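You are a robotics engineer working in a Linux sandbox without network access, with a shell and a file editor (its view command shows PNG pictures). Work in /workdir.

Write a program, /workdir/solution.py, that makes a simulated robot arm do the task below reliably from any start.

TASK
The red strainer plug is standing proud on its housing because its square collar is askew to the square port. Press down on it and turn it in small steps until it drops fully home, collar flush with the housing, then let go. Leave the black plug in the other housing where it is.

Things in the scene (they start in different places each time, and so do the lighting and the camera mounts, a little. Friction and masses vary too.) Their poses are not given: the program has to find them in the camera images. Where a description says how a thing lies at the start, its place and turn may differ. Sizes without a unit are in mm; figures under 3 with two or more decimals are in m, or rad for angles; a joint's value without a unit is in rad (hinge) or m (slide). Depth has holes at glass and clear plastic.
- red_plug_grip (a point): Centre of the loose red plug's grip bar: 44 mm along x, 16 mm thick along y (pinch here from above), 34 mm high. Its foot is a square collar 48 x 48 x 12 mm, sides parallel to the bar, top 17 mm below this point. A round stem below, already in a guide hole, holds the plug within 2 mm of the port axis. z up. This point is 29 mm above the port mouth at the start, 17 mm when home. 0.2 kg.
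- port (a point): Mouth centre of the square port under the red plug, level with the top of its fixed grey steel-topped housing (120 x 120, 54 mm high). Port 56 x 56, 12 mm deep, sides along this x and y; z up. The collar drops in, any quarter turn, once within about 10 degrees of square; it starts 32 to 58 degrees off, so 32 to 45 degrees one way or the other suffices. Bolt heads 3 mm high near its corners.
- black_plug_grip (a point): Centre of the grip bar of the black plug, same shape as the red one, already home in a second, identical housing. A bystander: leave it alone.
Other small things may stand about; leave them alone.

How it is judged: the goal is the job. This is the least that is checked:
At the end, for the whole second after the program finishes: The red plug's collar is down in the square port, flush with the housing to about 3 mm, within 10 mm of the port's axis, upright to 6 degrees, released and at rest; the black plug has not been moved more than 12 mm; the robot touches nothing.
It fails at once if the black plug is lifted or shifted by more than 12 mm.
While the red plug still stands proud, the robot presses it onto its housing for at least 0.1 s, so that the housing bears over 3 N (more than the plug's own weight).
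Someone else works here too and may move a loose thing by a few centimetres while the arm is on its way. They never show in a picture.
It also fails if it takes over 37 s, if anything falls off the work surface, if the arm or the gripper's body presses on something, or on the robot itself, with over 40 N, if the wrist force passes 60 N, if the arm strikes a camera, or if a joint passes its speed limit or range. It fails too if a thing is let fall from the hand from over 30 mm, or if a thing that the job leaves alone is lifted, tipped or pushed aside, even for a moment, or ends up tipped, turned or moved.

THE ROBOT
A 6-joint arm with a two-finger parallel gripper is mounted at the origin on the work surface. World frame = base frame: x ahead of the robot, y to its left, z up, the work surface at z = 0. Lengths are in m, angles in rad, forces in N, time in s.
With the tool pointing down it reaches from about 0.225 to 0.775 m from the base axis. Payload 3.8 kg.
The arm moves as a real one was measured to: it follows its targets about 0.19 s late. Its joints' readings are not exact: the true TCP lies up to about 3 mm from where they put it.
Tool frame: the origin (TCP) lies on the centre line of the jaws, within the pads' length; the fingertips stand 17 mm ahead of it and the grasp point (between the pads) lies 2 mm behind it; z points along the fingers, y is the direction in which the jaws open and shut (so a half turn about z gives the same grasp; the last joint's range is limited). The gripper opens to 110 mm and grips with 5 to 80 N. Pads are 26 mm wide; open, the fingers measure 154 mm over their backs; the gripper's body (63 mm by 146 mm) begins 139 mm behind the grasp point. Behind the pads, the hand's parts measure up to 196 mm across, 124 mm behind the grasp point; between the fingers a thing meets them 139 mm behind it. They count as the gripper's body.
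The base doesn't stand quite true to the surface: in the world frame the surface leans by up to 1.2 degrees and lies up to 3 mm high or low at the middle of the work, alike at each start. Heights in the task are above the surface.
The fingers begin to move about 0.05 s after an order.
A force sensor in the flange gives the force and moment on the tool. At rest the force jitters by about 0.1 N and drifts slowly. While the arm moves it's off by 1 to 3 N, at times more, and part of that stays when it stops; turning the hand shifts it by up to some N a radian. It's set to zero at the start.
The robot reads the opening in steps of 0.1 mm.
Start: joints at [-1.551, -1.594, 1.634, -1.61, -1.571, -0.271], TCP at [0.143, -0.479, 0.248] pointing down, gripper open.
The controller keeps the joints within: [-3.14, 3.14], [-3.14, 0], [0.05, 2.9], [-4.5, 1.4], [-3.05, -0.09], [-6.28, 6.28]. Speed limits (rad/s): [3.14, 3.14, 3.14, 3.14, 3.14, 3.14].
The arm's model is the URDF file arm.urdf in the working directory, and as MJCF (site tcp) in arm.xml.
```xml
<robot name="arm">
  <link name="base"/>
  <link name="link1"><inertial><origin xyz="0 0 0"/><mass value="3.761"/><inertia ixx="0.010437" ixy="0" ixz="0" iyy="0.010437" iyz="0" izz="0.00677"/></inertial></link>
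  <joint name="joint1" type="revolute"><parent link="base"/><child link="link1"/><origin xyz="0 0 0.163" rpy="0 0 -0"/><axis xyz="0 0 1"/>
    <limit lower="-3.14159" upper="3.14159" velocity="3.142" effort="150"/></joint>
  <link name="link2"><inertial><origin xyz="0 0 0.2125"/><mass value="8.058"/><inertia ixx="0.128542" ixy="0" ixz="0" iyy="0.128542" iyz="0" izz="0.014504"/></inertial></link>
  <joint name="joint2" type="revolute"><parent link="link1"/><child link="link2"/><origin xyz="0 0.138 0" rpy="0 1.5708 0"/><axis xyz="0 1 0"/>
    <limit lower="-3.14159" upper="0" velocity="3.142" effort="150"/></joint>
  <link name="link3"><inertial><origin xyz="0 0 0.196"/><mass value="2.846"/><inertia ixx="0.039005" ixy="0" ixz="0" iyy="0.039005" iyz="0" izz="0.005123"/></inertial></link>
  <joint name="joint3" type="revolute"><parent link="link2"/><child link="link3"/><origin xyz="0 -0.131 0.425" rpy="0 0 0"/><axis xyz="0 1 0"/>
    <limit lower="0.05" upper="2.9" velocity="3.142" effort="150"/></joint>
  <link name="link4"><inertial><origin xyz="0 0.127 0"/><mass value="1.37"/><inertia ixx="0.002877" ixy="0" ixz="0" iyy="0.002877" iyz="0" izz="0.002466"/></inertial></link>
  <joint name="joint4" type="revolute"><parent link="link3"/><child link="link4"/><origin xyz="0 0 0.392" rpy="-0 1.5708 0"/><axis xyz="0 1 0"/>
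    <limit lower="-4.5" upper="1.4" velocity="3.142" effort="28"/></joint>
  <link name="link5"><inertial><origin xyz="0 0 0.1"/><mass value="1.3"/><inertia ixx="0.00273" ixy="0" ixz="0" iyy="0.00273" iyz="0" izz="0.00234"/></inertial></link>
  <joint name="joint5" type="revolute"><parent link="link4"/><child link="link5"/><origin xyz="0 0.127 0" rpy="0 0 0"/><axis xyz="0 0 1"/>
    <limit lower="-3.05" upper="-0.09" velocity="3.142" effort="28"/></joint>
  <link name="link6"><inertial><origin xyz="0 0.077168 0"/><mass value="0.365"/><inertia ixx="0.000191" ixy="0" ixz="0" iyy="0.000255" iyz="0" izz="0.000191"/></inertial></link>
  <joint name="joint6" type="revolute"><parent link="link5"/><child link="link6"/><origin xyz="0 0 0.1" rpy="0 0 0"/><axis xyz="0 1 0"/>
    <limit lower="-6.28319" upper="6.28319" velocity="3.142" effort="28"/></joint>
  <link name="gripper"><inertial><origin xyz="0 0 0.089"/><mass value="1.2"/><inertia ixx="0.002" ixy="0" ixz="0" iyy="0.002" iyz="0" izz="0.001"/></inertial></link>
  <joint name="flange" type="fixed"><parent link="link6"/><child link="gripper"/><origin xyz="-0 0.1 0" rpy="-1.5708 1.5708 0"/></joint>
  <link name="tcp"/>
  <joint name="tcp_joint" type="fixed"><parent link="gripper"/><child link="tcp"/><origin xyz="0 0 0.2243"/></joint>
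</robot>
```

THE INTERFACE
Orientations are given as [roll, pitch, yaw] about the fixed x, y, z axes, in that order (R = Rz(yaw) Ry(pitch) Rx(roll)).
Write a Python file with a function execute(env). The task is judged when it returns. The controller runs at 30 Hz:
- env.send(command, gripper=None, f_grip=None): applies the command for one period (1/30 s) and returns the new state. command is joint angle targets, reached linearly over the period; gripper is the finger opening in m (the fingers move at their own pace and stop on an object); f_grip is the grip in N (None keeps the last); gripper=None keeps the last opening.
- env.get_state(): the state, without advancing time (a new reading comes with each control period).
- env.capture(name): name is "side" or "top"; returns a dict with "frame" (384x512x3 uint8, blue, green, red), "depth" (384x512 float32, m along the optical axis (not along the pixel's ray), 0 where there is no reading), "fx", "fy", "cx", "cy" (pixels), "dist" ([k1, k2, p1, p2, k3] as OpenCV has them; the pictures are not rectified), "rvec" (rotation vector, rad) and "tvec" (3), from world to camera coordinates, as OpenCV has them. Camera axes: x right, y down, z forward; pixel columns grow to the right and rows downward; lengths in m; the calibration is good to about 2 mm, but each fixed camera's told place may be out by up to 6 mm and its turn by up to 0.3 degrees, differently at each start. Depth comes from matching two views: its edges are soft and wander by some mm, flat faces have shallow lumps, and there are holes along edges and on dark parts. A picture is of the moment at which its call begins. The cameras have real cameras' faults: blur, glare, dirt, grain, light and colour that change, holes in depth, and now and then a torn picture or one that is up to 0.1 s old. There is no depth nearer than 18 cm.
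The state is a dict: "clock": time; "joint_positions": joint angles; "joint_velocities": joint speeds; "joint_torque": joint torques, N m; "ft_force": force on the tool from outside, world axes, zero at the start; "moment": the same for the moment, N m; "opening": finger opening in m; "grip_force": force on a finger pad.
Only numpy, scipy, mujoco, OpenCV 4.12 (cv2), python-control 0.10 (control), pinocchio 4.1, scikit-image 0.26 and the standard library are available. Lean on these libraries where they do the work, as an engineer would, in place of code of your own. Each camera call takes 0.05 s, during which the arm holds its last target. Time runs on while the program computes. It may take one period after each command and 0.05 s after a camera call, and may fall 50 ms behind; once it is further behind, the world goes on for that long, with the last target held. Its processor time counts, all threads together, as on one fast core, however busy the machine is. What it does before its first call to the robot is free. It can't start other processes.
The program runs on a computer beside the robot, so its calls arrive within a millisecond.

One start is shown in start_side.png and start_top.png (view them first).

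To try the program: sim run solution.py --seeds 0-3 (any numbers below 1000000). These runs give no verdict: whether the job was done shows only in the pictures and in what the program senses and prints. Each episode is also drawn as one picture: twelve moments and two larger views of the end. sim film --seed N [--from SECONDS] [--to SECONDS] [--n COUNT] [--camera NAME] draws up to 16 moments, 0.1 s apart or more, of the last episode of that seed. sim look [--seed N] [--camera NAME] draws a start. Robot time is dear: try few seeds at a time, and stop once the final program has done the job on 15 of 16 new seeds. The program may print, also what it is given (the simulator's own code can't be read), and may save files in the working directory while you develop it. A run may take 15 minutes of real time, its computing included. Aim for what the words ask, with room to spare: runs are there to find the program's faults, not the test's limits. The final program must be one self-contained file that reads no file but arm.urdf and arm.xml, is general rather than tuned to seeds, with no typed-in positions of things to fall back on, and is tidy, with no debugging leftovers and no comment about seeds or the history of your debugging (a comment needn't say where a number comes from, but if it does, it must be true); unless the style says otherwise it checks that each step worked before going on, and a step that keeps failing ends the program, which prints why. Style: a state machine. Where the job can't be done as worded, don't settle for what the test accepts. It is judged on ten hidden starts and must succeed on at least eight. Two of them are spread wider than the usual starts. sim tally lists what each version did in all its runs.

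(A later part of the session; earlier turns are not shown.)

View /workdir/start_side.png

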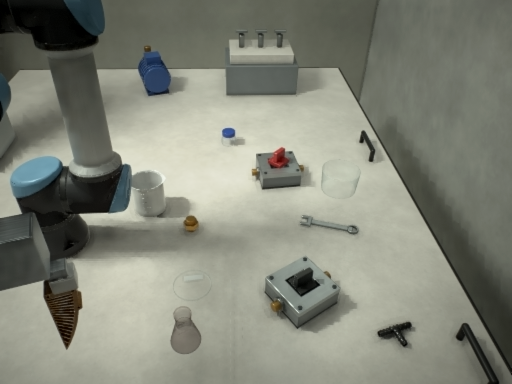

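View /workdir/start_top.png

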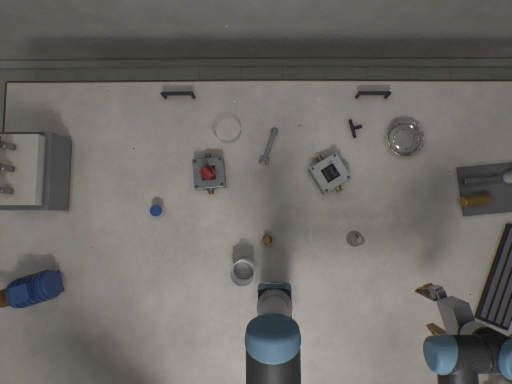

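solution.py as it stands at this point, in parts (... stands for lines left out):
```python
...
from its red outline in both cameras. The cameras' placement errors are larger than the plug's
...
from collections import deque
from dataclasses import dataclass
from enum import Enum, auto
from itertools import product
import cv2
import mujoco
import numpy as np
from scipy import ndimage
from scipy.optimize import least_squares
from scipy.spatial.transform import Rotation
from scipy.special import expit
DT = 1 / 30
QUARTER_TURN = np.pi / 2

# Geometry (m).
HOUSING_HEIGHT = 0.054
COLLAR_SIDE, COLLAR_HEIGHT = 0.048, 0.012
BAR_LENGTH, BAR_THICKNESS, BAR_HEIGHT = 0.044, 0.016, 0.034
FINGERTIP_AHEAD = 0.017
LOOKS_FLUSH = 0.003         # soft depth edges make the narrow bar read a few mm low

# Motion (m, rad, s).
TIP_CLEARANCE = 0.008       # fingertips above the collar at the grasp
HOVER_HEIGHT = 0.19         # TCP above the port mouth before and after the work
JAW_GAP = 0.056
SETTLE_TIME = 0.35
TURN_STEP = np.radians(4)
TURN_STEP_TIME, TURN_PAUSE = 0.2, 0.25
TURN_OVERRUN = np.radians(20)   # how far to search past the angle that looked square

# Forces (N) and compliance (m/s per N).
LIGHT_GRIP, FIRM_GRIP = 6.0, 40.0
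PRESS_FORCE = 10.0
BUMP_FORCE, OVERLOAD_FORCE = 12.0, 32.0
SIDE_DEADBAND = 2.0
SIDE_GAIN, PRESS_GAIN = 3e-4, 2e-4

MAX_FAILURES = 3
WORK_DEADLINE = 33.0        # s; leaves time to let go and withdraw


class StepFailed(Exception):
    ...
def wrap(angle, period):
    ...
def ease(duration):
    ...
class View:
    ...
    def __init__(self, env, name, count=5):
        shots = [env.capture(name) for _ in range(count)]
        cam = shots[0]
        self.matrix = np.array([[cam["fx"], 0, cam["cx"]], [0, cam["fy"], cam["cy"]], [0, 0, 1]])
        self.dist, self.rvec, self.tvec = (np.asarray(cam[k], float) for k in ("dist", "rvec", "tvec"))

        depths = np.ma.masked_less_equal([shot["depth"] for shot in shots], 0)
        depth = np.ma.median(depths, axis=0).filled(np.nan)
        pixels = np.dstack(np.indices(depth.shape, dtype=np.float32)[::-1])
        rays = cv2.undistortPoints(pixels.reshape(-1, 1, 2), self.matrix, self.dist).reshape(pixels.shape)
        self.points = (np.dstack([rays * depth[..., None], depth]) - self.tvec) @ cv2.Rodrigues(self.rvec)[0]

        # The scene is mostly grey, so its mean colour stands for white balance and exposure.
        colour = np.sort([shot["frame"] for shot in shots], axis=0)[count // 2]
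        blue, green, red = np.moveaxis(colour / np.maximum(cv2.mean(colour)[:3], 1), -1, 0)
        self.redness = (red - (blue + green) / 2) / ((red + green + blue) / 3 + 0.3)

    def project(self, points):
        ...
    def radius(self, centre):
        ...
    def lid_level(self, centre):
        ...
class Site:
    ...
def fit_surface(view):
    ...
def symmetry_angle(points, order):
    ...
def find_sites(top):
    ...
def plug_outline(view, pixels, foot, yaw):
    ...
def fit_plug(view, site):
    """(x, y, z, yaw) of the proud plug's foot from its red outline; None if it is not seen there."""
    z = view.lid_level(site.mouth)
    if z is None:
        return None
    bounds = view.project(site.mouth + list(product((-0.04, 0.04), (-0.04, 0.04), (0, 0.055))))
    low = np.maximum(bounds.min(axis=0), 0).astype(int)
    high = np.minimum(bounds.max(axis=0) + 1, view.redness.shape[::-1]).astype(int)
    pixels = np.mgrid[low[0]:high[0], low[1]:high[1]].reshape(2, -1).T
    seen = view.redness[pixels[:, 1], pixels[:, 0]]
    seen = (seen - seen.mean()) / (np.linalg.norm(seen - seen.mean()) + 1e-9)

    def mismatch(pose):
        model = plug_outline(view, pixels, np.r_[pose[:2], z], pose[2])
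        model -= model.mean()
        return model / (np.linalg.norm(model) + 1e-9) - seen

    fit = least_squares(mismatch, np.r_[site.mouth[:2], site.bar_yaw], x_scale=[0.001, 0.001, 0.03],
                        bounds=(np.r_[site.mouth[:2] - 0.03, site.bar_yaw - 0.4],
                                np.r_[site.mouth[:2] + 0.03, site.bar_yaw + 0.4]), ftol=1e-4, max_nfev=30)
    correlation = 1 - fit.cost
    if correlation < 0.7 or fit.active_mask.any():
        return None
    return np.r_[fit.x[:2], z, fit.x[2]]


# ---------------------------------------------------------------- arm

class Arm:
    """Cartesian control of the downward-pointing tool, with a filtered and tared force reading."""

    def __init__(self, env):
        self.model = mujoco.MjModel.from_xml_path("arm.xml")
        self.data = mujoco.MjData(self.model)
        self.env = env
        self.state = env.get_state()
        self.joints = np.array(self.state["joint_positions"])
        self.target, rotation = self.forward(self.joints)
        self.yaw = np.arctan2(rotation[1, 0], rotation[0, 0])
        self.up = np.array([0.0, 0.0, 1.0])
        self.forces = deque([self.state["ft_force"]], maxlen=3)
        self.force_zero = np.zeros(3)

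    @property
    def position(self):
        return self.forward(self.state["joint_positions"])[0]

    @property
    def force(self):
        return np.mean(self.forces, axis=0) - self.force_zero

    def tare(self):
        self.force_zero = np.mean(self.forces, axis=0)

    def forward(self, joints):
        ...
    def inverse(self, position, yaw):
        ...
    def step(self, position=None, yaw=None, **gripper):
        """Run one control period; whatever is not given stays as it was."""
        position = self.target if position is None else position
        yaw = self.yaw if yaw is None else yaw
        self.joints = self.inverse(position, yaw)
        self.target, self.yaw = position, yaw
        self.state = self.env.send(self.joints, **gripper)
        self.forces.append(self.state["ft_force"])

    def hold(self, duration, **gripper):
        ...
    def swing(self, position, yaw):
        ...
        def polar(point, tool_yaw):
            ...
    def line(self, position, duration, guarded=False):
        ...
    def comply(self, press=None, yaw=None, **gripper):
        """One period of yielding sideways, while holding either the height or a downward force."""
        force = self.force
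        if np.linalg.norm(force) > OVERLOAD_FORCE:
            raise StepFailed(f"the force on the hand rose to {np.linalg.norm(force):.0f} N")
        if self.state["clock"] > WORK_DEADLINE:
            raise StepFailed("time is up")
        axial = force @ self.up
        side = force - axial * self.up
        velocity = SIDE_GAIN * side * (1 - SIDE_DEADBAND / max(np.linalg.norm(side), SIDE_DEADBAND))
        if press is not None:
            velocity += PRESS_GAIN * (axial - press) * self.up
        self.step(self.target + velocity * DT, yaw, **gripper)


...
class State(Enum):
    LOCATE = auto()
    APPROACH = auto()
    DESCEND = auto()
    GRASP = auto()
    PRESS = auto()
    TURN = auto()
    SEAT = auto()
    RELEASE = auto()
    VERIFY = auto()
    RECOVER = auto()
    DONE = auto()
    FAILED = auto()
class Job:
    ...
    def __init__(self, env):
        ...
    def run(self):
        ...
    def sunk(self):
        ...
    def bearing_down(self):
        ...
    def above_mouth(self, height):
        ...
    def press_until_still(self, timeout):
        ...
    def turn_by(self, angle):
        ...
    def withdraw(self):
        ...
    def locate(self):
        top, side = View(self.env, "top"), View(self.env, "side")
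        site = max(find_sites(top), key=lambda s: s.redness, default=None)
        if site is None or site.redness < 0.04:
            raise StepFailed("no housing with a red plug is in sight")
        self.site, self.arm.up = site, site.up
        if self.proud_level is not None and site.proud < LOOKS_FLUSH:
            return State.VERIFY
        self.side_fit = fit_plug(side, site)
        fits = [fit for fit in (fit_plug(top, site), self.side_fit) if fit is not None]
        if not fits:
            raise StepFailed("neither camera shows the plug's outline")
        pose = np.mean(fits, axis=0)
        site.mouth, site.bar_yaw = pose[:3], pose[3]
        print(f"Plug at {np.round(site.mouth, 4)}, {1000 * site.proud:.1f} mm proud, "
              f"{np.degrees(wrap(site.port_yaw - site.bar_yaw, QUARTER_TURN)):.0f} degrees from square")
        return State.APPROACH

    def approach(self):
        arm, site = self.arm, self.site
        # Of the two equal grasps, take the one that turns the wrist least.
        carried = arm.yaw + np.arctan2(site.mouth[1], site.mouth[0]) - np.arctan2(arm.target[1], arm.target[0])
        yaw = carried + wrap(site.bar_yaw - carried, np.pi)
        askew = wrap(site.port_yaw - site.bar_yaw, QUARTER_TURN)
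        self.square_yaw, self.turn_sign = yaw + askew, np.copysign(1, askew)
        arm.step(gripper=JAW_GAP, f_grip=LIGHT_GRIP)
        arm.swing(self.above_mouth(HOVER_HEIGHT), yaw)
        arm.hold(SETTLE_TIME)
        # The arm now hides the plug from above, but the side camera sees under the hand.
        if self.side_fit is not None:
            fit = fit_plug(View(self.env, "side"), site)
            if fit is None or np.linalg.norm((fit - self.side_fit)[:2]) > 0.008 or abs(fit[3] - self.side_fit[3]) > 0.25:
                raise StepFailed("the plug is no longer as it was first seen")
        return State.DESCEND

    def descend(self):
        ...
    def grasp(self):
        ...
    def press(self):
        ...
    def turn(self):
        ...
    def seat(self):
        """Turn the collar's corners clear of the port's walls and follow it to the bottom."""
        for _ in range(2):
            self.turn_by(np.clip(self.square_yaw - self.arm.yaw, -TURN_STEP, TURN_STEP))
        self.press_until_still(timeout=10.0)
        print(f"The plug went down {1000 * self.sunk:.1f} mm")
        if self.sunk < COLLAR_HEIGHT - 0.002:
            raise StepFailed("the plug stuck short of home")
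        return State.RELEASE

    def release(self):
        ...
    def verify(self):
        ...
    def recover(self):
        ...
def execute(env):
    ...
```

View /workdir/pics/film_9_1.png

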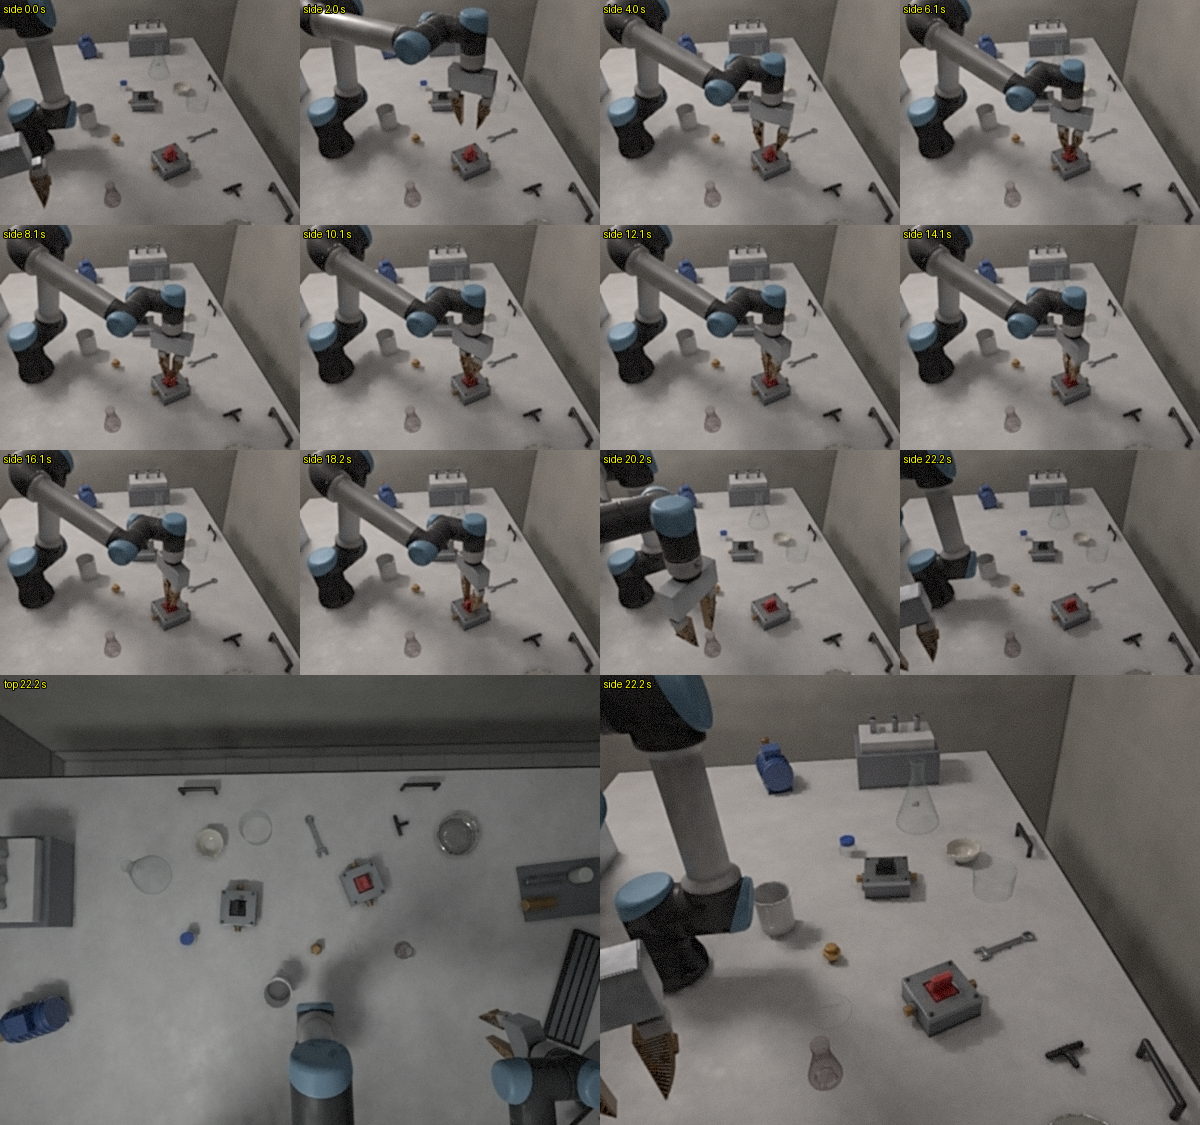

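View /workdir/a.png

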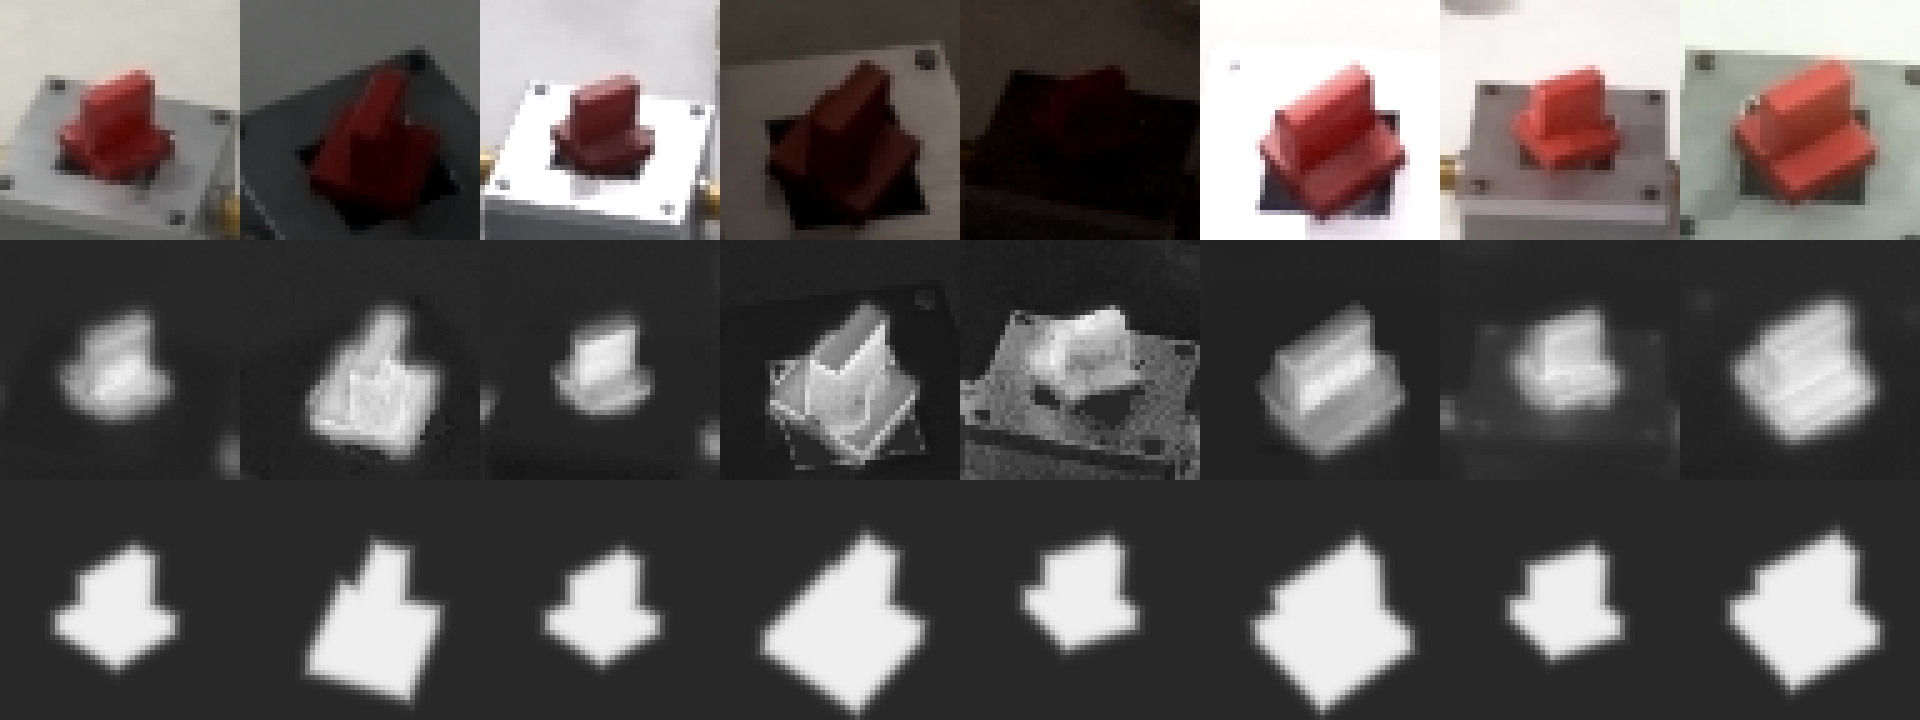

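```bash
cd /workdir; python3 - <<'E'
s=open('solution.py').read()
def R(a,b):
    global s
    assert s.count(a)==1,a
    s=s.replace(a,b)
R("self.redness = (red - (blue + green) / 2) / ((red + green + blue) / 3 + 0.3)","self.redness = red - (blue + green) / 2")
R("correlation < 0.7","correlation < 0.6")
R("TIP_CLEARANCE = 0.008","TIP_CLEARANCE = 0.010")
R("SIDE_DEADBAND = 2.0","SIDE_DEADBAND = 1.5")
R("a filtered and tared force reading","a filtered and tared wrist sensor")
R('''        self.forces = deque([self.state["ft_force"]], maxlen=3)
        self.force_zero = np.zeros(3)
''','''        self.wrenches = deque([np.zeros(6)], maxlen=3)
        self.wrench_zero = np.zeros(6)
''')
R('''    def force(self):
        return np.mean(self.forces, axis=0) - self.force_zero

    def tare(self):
        self.force_zero = np.mean(self.forces, axis=0)
''','''    def wrench(self):
        return np.mean(self.wrenches, axis=0) - self.wrench_zero

    @property
    def force(self):
        return self.wrench[:3]

    def tare(self):
        self.wrench_zero = np.mean(self.wrenches, axis=0)
''')
R('''self.forces.append(self.state["ft_force"])''','''self.wrenches.append(np.r_[self.state["ft_force"], self.state["moment"]])''')
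R('''        axial = force @ self.up
        side = force - axial * self.up
''','''        # The force reading shifts as the hand turns; the moment about the flange is far steadier.
        side = np.cross(self.up, self.wrench[3:]) / self.model.site("tcp").pos[2]
''')
R("(axial - press)","(force @ self.up - press)")
R('''        self.site, self.arm.up = site, site.up
''','''        previous, self.site, self.arm.up = self.site, site, site.up
''')
R('''        self.side_fit = fit_plug(side, site)
        fits = [fit for fit in (fit_plug(top, site), self.side_fit) if fit is not None]
''','''        side_fit = fit_plug(side, site)
        fits = [fit for fit in (fit_plug(top, site), side_fit) if fit is not None]
''')
R('''pose[:3], pose[3]
''','''pose[:3], pose[3]
        # A plug found twice in the same place needs no further look on arrival.
        confirmed = previous is not None and np.linalg.norm(site.mouth - previous.mouth) < 0.004
        self.side_fit = None if confirmed else side_fit
''')
R('''            if fit is None or np.linalg.norm((fit - self.side_fit)[:2]) > 0.008 or abs(fit[3] - self.side_fit[3]) > 0.25:
''','''            if fit is None or np.any(np.abs(fit - self.side_fit) > [0.008, 0.008, 0.008, 0.3]):
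''')
R('''        for _ in range(2):
            self.turn_by(np.clip(self.square_yaw - self.arm.yaw, -TURN_STEP, TURN_STEP))
        self.press_until_still(timeout=10.0)
        print(f"The plug went down {1000 * self.sunk:.1f} mm")
        if self.sunk < COLLAR_HEIGHT - 0.002:
            raise StepFailed("the plug stuck short of home")
        return State.RELEASE
''','''        for direction in (1, 1, 1, -1, -1, -1):
            self.turn_by(direction * self.turn_sign * TURN_STEP)
            self.press_until_still(timeout=10.0)
            print(f"The plug went down {1000 * self.sunk:.1f} mm")
            if self.sunk > COLLAR_HEIGHT - 0.0015:
                return State.RELEASE
        raise StepFailed("the plug stuck short of home")
''')
R('''"""Turn the collar's corners clear of the port's walls and follow it to the bottom."""''','''"""Turn the collar's corners clear of the port's walls and follow it down; rock it if it sticks."""''')
open('solution.py','w').write(s)
E
cat > inj.py <<'E'

_fp=fit_plug
_off=[]
def fit_plug(view,site):
    import copy
    s=copy.copy(site)
    if not _off:
        g=np.random.default_rng(int(abs(site.mouth[0])*1e6));a=g.uniform(0,6.28)
        _off.extend([np.r_[.009*np.cos(a),.009*np.sin(a),g.choice([-.004,.004]),g.choice([-.12,.12])],copy.deepcopy(site)]);print('inject',_off[0])
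    r=_fp(view,_off[1])
    return None if r is None else r+_off[0]
E
rm logs/*; cat solution.py inj.py tail.py > dbg.py; sim run dbg.py --seeds 2-5
```

```text
seed 2: ran (22.91 s, 0.21 s of it while the program computed)
  peaks (forces smoothed over 0.04 s; joint_speed as a share of its limit): {'wrist_N': 10.76, 'joint_speed': 0.49}
  printed:
    inject [-0.00848129 -0.00301125 -0.004       0.12      ]
    Plug at [0.5875 0.2045 0.0501], 8.5 mm proud, 37 degrees from square
    The plug went down 11.9 mm
    The camera puts the collar -1.9 mm above the housing
    Done: the red plug is home.
    587_204
seed 3: ran (22.05 s, 0.18 s of it while the program computed)
  peaks (forces smoothed over 0.04 s; joint_speed as a share of its limit): {'wrist_N': 11.64, 'joint_speed': 0.56}
  printed:
    inject [-2.96724145e-05 -8.99995109e-03  4.00000000e-03 -1.20000000e-01]
    Plug at [ 0.587  -0.284   0.0553], 9.3 mm proud, -34 degrees from square
    The plug went down 12.2 mm
    The camera puts the collar -2.0 mm above the housing
    Done: the red plug is home.
    587_-284
seed 4: ran (23.14 s, 0.21 s of it while the program computed)
  peaks (forces smoothed over 0.04 s; joint_speed as a share of its limit): {'wrist_N': 9.9, 'joint_speed': 0.49}
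  printed:
    inject [ 0.00877587  0.00199601 -0.004      -0.12      ]
    Plug at [0.6252 0.1446 0.0462], 9.0 mm proud, -36 degrees from square
    The plug went down 12.0 mm
    The camera puts the collar -1.9 mm above the housing
    Done: the red plug is home.
    625_144
seed 5: ran (21.62 s, 0.19 s of it while the program computed)
  peaks (forces smoothed over 0.04 s; joint_speed as a share of its limit): {'wrist_N': 10.99, 'joint_speed': 0.58}
  printed:
    inject [ 0.00314324  0.00843327  0.004      -0.12      ]
    Plug at [ 0.4085 -0.2425  0.054 ], 9.2 mm proud, -37 degrees from square
    The plug went down 12.1 mm
    The camera puts the collar 0.3 mm above the housing
    Done: the red plug is home.
    408_-242
seed 2 drawn, picture: /workdir/pics/film_13_2.png
seed 3 drawn, picture: /workdir/pics/film_13_3.png
seed 4 drawn, picture: /workdir/pics/film_13_4.png
seed 5 drawn, picture: /workdir/pics/film_13_5.png
4 run
```

```bash
cd /workdir; python3 - <<'E'
import pickle,glob,numpy as np
for f in glob.glob('logs/*'):
    L=pickle.load(open(f,'rb'));A=np.array([r[1:] for r in L if r[0] in('grasp','press','turn','seat')])
    print(f,'Mz peak',np.abs(A[:,13]-A[0,13]).max().round(2),'turned',(A[-1,7]-A[0,7]).round(),'xy shift',(A[-1,4:6]-A[0,4:6]).round(1))
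s=open('solution.py').read()
def R(a,b):
    global s
    assert s.count(a)==1,a
    s=s.replace(a,b)
R("LOOKS_FLUSH = 0.003         # soft depth edges make the narrow bar read a few mm low","LOOKS_FLUSH = 0.004         # between home and proud; the narrow bar's depth reads a few mm low")
R("SIDE_DEADBAND = 1.5","JAM_TORQUE = 1.2            # N m\nSIDE_DEADBAND = 1.5")
R('''        if self.state["clock"] > WORK_DEADLINE:
''','''        if abs(self.wrench[3:] @ self.up) > JAM_TORQUE:
            raise StepFailed("the plug will not turn")
        if self.state["clock"] > WORK_DEADLINE:
''')
open('solution.py','w').write(s)
E
sim run solution.py --seeds 100-107
```

```text
logs/587_204.pkl Mz peak 0.13 turned 36.0 xy shift [ 1.5 -1.5]
logs/587_-284.pkl Mz peak 0.15 turned -36.0 xy shift [-4.7  7.8]
logs/408_-242.pkl Mz peak 0.21 turned -36.0 xy shift [ 2.7 -8.5]
logs/625_144.pkl Mz peak 0.13 turned -36.0 xy shift [-0.4 -1.2]
seed 100: ran (22.95 s, 0.15 s of it while the program computed)
  peaks (forces smoothed over 0.04 s; joint_speed as a share of its limit): {'wrist_N': 10.3, 'joint_speed': 0.48}
  printed:
    Plug at [0.6196 0.0878 0.0514], 7.4 mm proud, 41 degrees from square
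    The plug went down 12.0 mm
    The camera puts the collar -2.6 mm above the housing
    Done: the red plug is home.
seed 101: ran (21.77 s, 0.1 s of it while the program computed)
  peaks (forces smoothed over 0.04 s; joint_speed as a share of its limit): {'wrist_N': 10.09, 'joint_speed': 0.53}
  printed:
    Plug at [ 0.4781 -0.1495  0.0487], 8.1 mm proud, -45 degrees from square
    The plug went down 12.0 mm
    The camera puts the collar -2.6 mm above the housing
    Done: the red plug is home.
seed 102: ran (22.69 s, 0.12 s of it while the program computed)
  peaks (forces smoothed over 0.04 s; joint_speed as a share of its limit): {'wrist_N': 10.7, 'joint_speed': 0.46}
  printed:
    Plug at [0.4459 0.1023 0.0511], 8.0 mm proud, 37 degrees from square
    The plug went down 12.0 mm
    The camera puts the collar -3.9 mm above the housing
    Done: the red plug is home.
seed 103: ran (22.78 s, 0.22 s of it while the program computed)
  peaks (forces smoothed over 0.04 s; joint_speed as a share of its limit): {'wrist_N': 12.65, 'joint_speed': 0.59}
  printed:
    Plug at [ 0.6173 -0.2988  0.0535], 8.8 mm proud, -44 degrees from square
    The plug went down 12.2 mm
    The camera puts the collar -1.2 mm above the housing
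    Done: the red plug is home.
seed 104: ran (22.51 s, 0.07 s of it while the program computed)
  peaks (forces smoothed over 0.04 s; joint_speed as a share of its limit): {'wrist_N': 10.85, 'joint_speed': 0.49}
  printed:
    Plug at [0.6287 0.2108 0.0497], 10.6 mm proud, 37 degrees from square
    The plug went down 12.0 mm
    The camera puts the collar -0.6 mm above the housing
    Done: the red plug is home.
seed 105: ran (24.31 s, 0.21 s of it while the program computed)
  peaks (forces smoothed over 0.04 s; joint_speed as a share of its limit): {'wrist_N': 10.55, 'joint_speed': 0.48}
  printed:
    Plug at [0.5638 0.2892 0.0593], 9.4 mm proud, -40 degrees from square
    The plug went down 12.2 mm
    The camera puts the collar -2.6 mm above the housing
    Done: the red plug is home.
seed 106: ran (21.13 s, 0.13 s of it while the program computed)
  peaks (forces smoothed over 0.04 s; joint_speed as a share of its limit): {'wrist_N': 10.23, 'joint_speed': 0.62}
  printed:
    Plug at [ 0.5618 -0.1246  0.05  ], 9.6 mm proud, 33 degrees from square
    The plug went down 12.0 mm
    The camera puts the collar -1.2 mm above the housing
    Done: the red plug is home.
seed 107: ran (22.42 s, 0.12 s of it while the program computed)
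  peaks (forces smoothed over 0.04 s; joint_speed as a share of its limit): {'wrist_N': 9.62, 'joint_speed': 0.48}
  printed:
    Plug at [0.5194 0.2139 0.0454], 7.4 mm proud, -34 degrees from square
    The plug went down 12.0 mm
    The camera puts the collar -2.3 mm above the housing
    Done: the red plug is home.
seed 100 drawn, picture: /workdir/pics/film_21_100.png
seed 101 drawn, picture: /workdir/pics/film_21_101.png
seed 102 drawn, picture: /workdir/pics/film_21_102.png
seed 103 drawn, picture: /workdir/pics/film_21_103.png
seed 104 drawn, picture: /workdir/pics/film_21_104.png
seed 105 drawn, picture: /workdir/pics/film_21_105.png
seed 106 drawn, picture: /workdir/pics/film_21_106.png
seed 107 drawn, picture: /workdir/pics/film_21_107.png
8 run
```

```bash
cd /workdir; sim run solution.py --seeds 108-115 | grep -v drawn; python3 - <<'E'
import cv2,glob,numpy as np
I=[cv2.imread(glob.glob(f'pics/film_*_{s}.png')[0]) for s in range(100,116)]
def n(a): return np.clip(a*(220/np.percentile(a,95)),0,255).astype('u1')
g=lambda o,k:np.vstack([np.hstack(o[i:i+k]) for i in range(0,16,k)])
cv2.imwrite('a.png',g([cv2.resize(n(i[820:1090,820:1060]),None,fx=1.8,fy=1.8,interpolation=2) for i in I],4))
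cv2.imwrite('b.png',g([np.vstack([n(i[:225,:300]),n(i[450:675,900:])]) for i in I],8))
E
```

View /workdir/a.png

View /workdir/b.png

```text
seed 108: ran (23.4 s, 0.13 s of it while the program computed)
  peaks (forces smoothed over 0.04 s; joint_speed as a share of its limit): {'wrist_N': 10.46, 'joint_speed': 0.47}
  printed:
    Plug at [0.5081 0.1509 0.0558], 7.3 mm proud, -41 degrees from square
    The plug went down 12.0 mm
    The camera puts the collar -2.6 mm above the housing
    Done: the red plug is home.
seed 109: ran (22.17 s, 0.21 s of it while the program computed)
  peaks (forces smoothed over 0.04 s; joint_speed as a share of its limit): {'wrist_N': 9.99, 'joint_speed': 0.61}
  printed:
    Plug at [ 0.5278 -0.2934  0.0532], 8.8 mm proud, 41 degrees from square
    The plug went down 12.0 mm
    The camera puts the collar -2.4 mm above the housing
    Done: the red plug is home.
seed 110: ran (20.54 s, 0.14 s of it while the program computed)
  peaks (forces smoothed over 0.04 s; joint_speed as a share of its limit): {'wrist_N': 9.89, 'joint_speed': 0.47}
  printed:
    Plug at [ 0.5791 -0.1894  0.0541], 8.9 mm proud, -33 degrees from square
    The plug went down 12.0 mm
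    The camera puts the collar -0.3 mm above the housing
    Done: the red plug is home.
seed 111: ran (21.61 s, 0.14 s of it while the program computed)
  peaks (forces smoothed over 0.04 s; joint_speed as a share of its limit): {'wrist_N': 12.59, 'joint_speed': 0.45}
  printed:
    Plug at [0.4217 0.0473 0.053 ], 8.9 mm proud, -37 degrees from square
    The plug went down 12.1 mm
    The camera puts the collar -1.1 mm above the housing
    Done: the red plug is home.
seed 112: ran (23.09 s, 0.16 s of it while the program computed)
  peaks (forces smoothed over 0.04 s; joint_speed as a share of its limit): {'wrist_N': 10.18, 'joint_speed': 0.47}
  printed:
    Plug at [0.3737 0.2945 0.0523], 8.5 mm proud, 35 degrees from square
    The plug went down 12.0 mm
    The camera puts the collar -2.1 mm above the housing
    Done: the red plug is home.
seed 113: ran (22.87 s, 0.14 s of it while the program computed)
  peaks (forces smoothed over 0.04 s; joint_speed as a share of its limit): {'wrist_N': 10.37, 'joint_speed': 0.48}
  printed:
    Plug at [0.5992 0.2295 0.053 ], 10.4 mm proud, -41 degrees from square
    The plug went down 12.0 mm
    The camera puts the collar -1.0 mm above the housing
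    Done: the red plug is home.
seed 114: ran (22.58 s, 0.38 s of it while the program computed)
  peaks (forces smoothed over 0.04 s; joint_speed as a share of its limit): {'wrist_N': 10.96, 'joint_speed': 0.62}
  printed:
    Plug at [ 0.5163 -0.2747  0.054 ], 8.8 mm proud, 44 degrees from square
    The plug went down 12.0 mm
    The camera puts the collar -3.5 mm above the housing
    Done: the red plug is home.
seed 115: ran (22.77 s, 0.13 s of it while the program computed)
  peaks (forces smoothed over 0.04 s; joint_speed as a share of its limit): {'wrist_N': 9.83, 'joint_speed': 0.63}
  printed:
    Plug at [ 0.5181 -0.2852  0.0516], 8.9 mm proud, 44 degrees from square
    The plug went down 12.0 mm
    The camera puts the collar -2.8 mm above the housing
    Done: the red plug is home.
8 run
```

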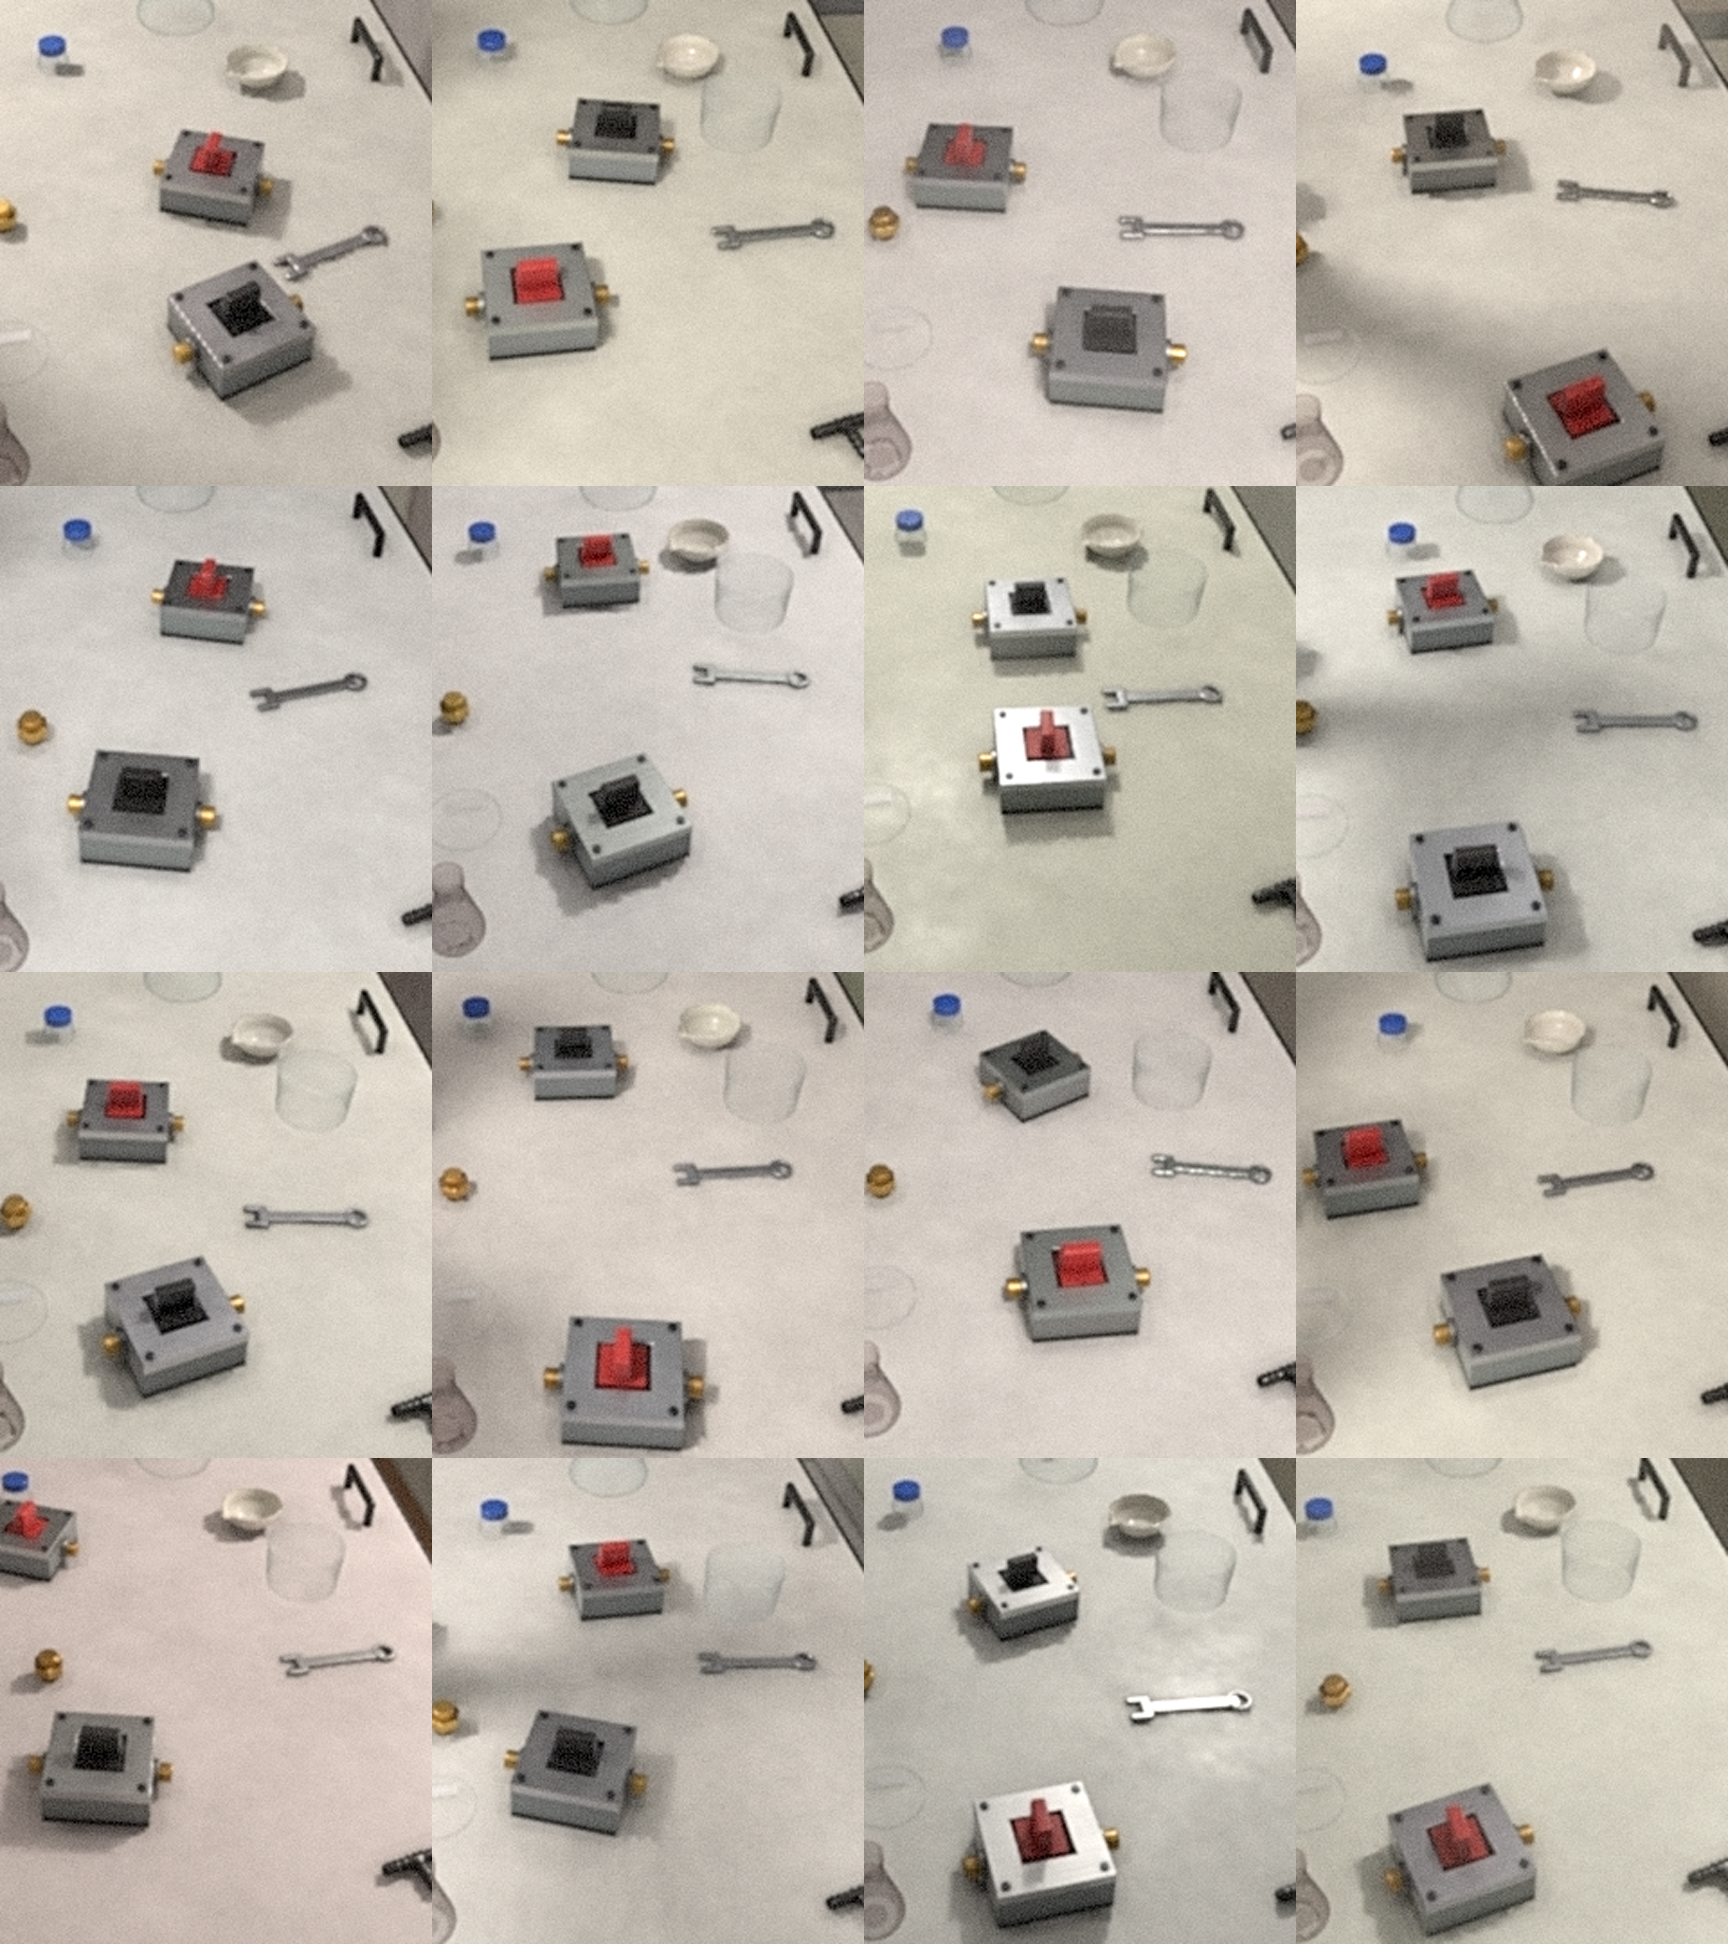

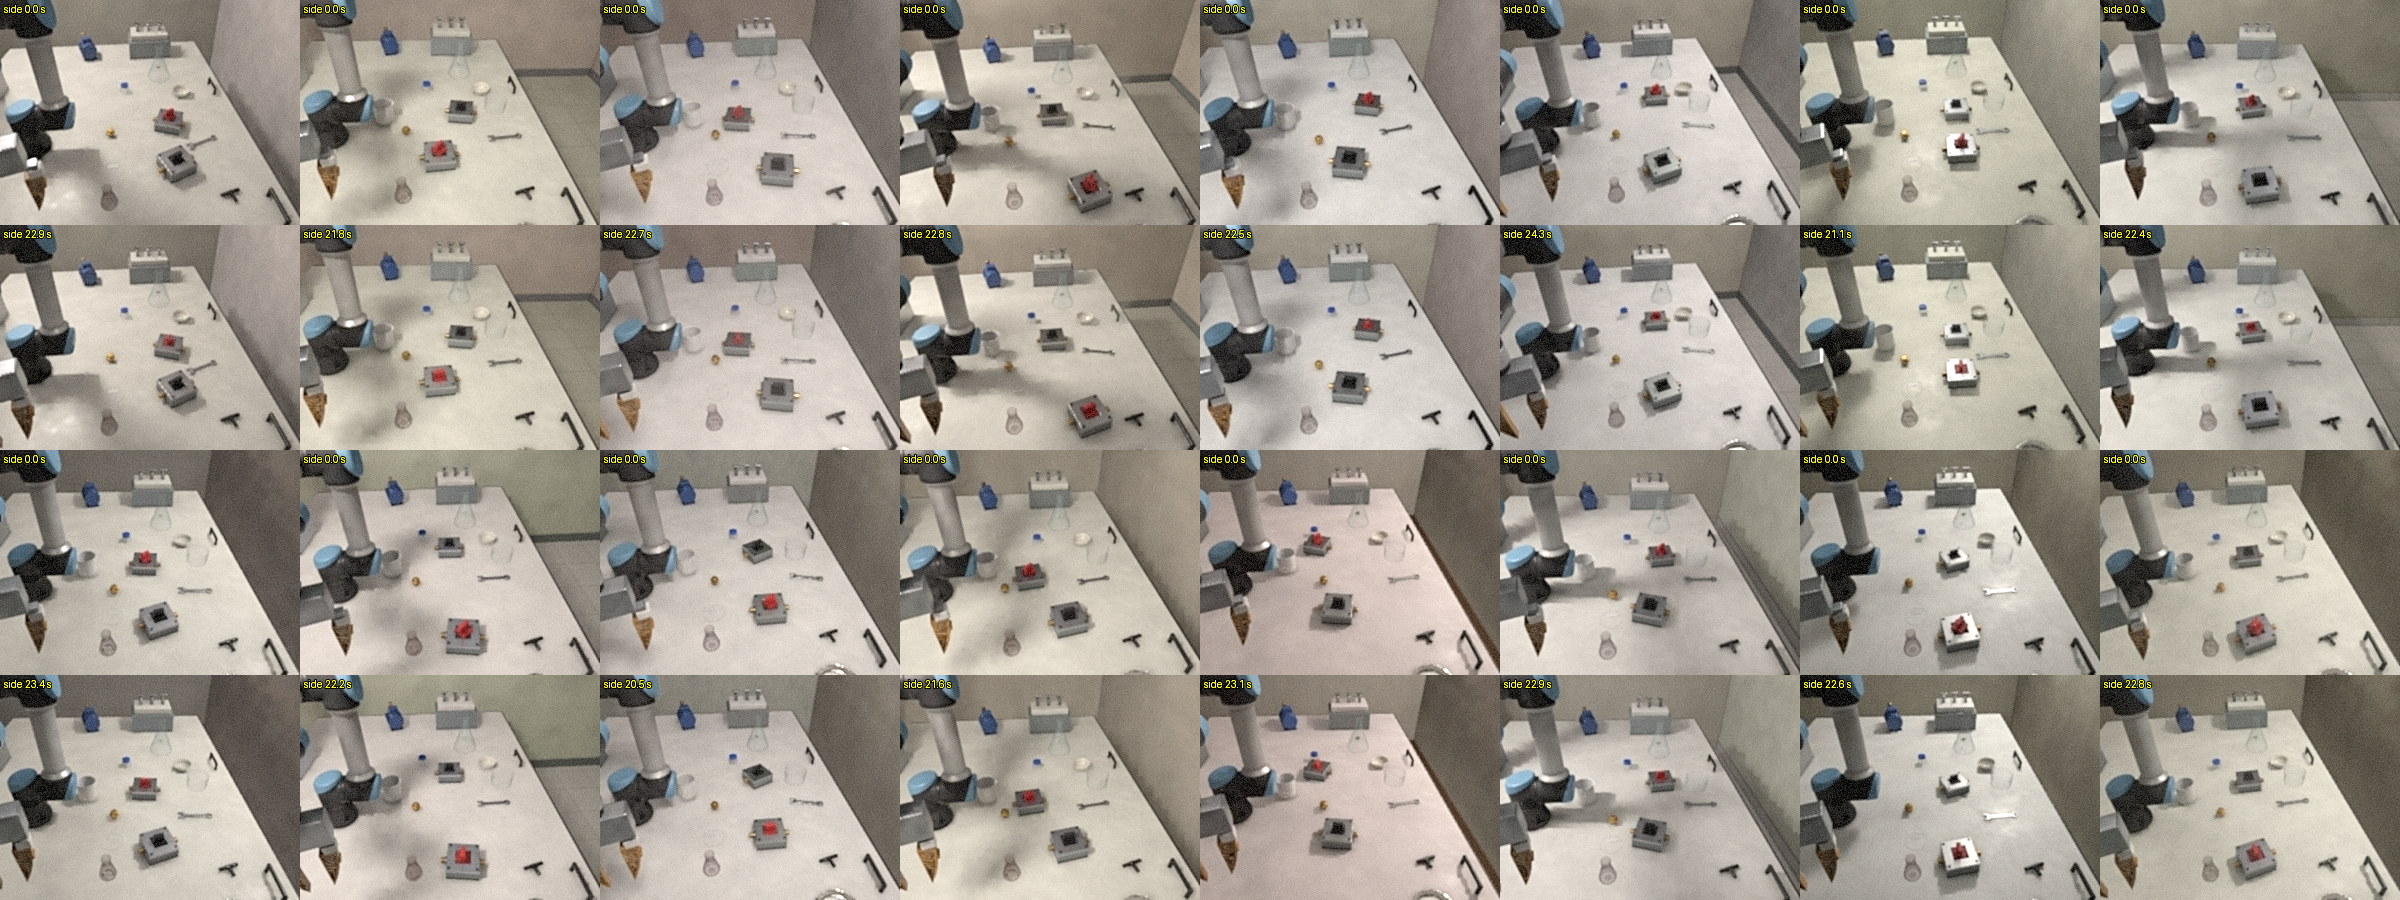

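```bash
cd /workdir; rm -rf data logs __pycache__ probe.py v.py v2.py off.py tail.py show.py inj.py dbg.py a.png b.png; sim tally; ls; grep -n -i -E 'seed|pickle|open\(' solution.py
```

```text
version 1, probe.py: 8 runs, on seeds 0-7; peak wrist force 0 N, highest fall 0 mm, largest shift of a thing to be left alone 0 mm
version 2, dbg.py: 1 runs, on seeds 1; peak wrist force 10 N, highest fall 0 mm, largest shift of a thing to be left alone 0 mm
version 3, dbg.py: 4 runs, on seeds 2-5; peak wrist force 12 N, highest fall 0 mm, largest shift of a thing to be left alone 0 mm
version 4, solution.py as it stands: 16 runs, on seeds 100-115; peak wrist force 13 N, highest fall 0 mm, largest shift of a thing to be left alone 0 mm
arm.urdf
arm.xml
pics
solution.py
start_side.png
start_top.png
```

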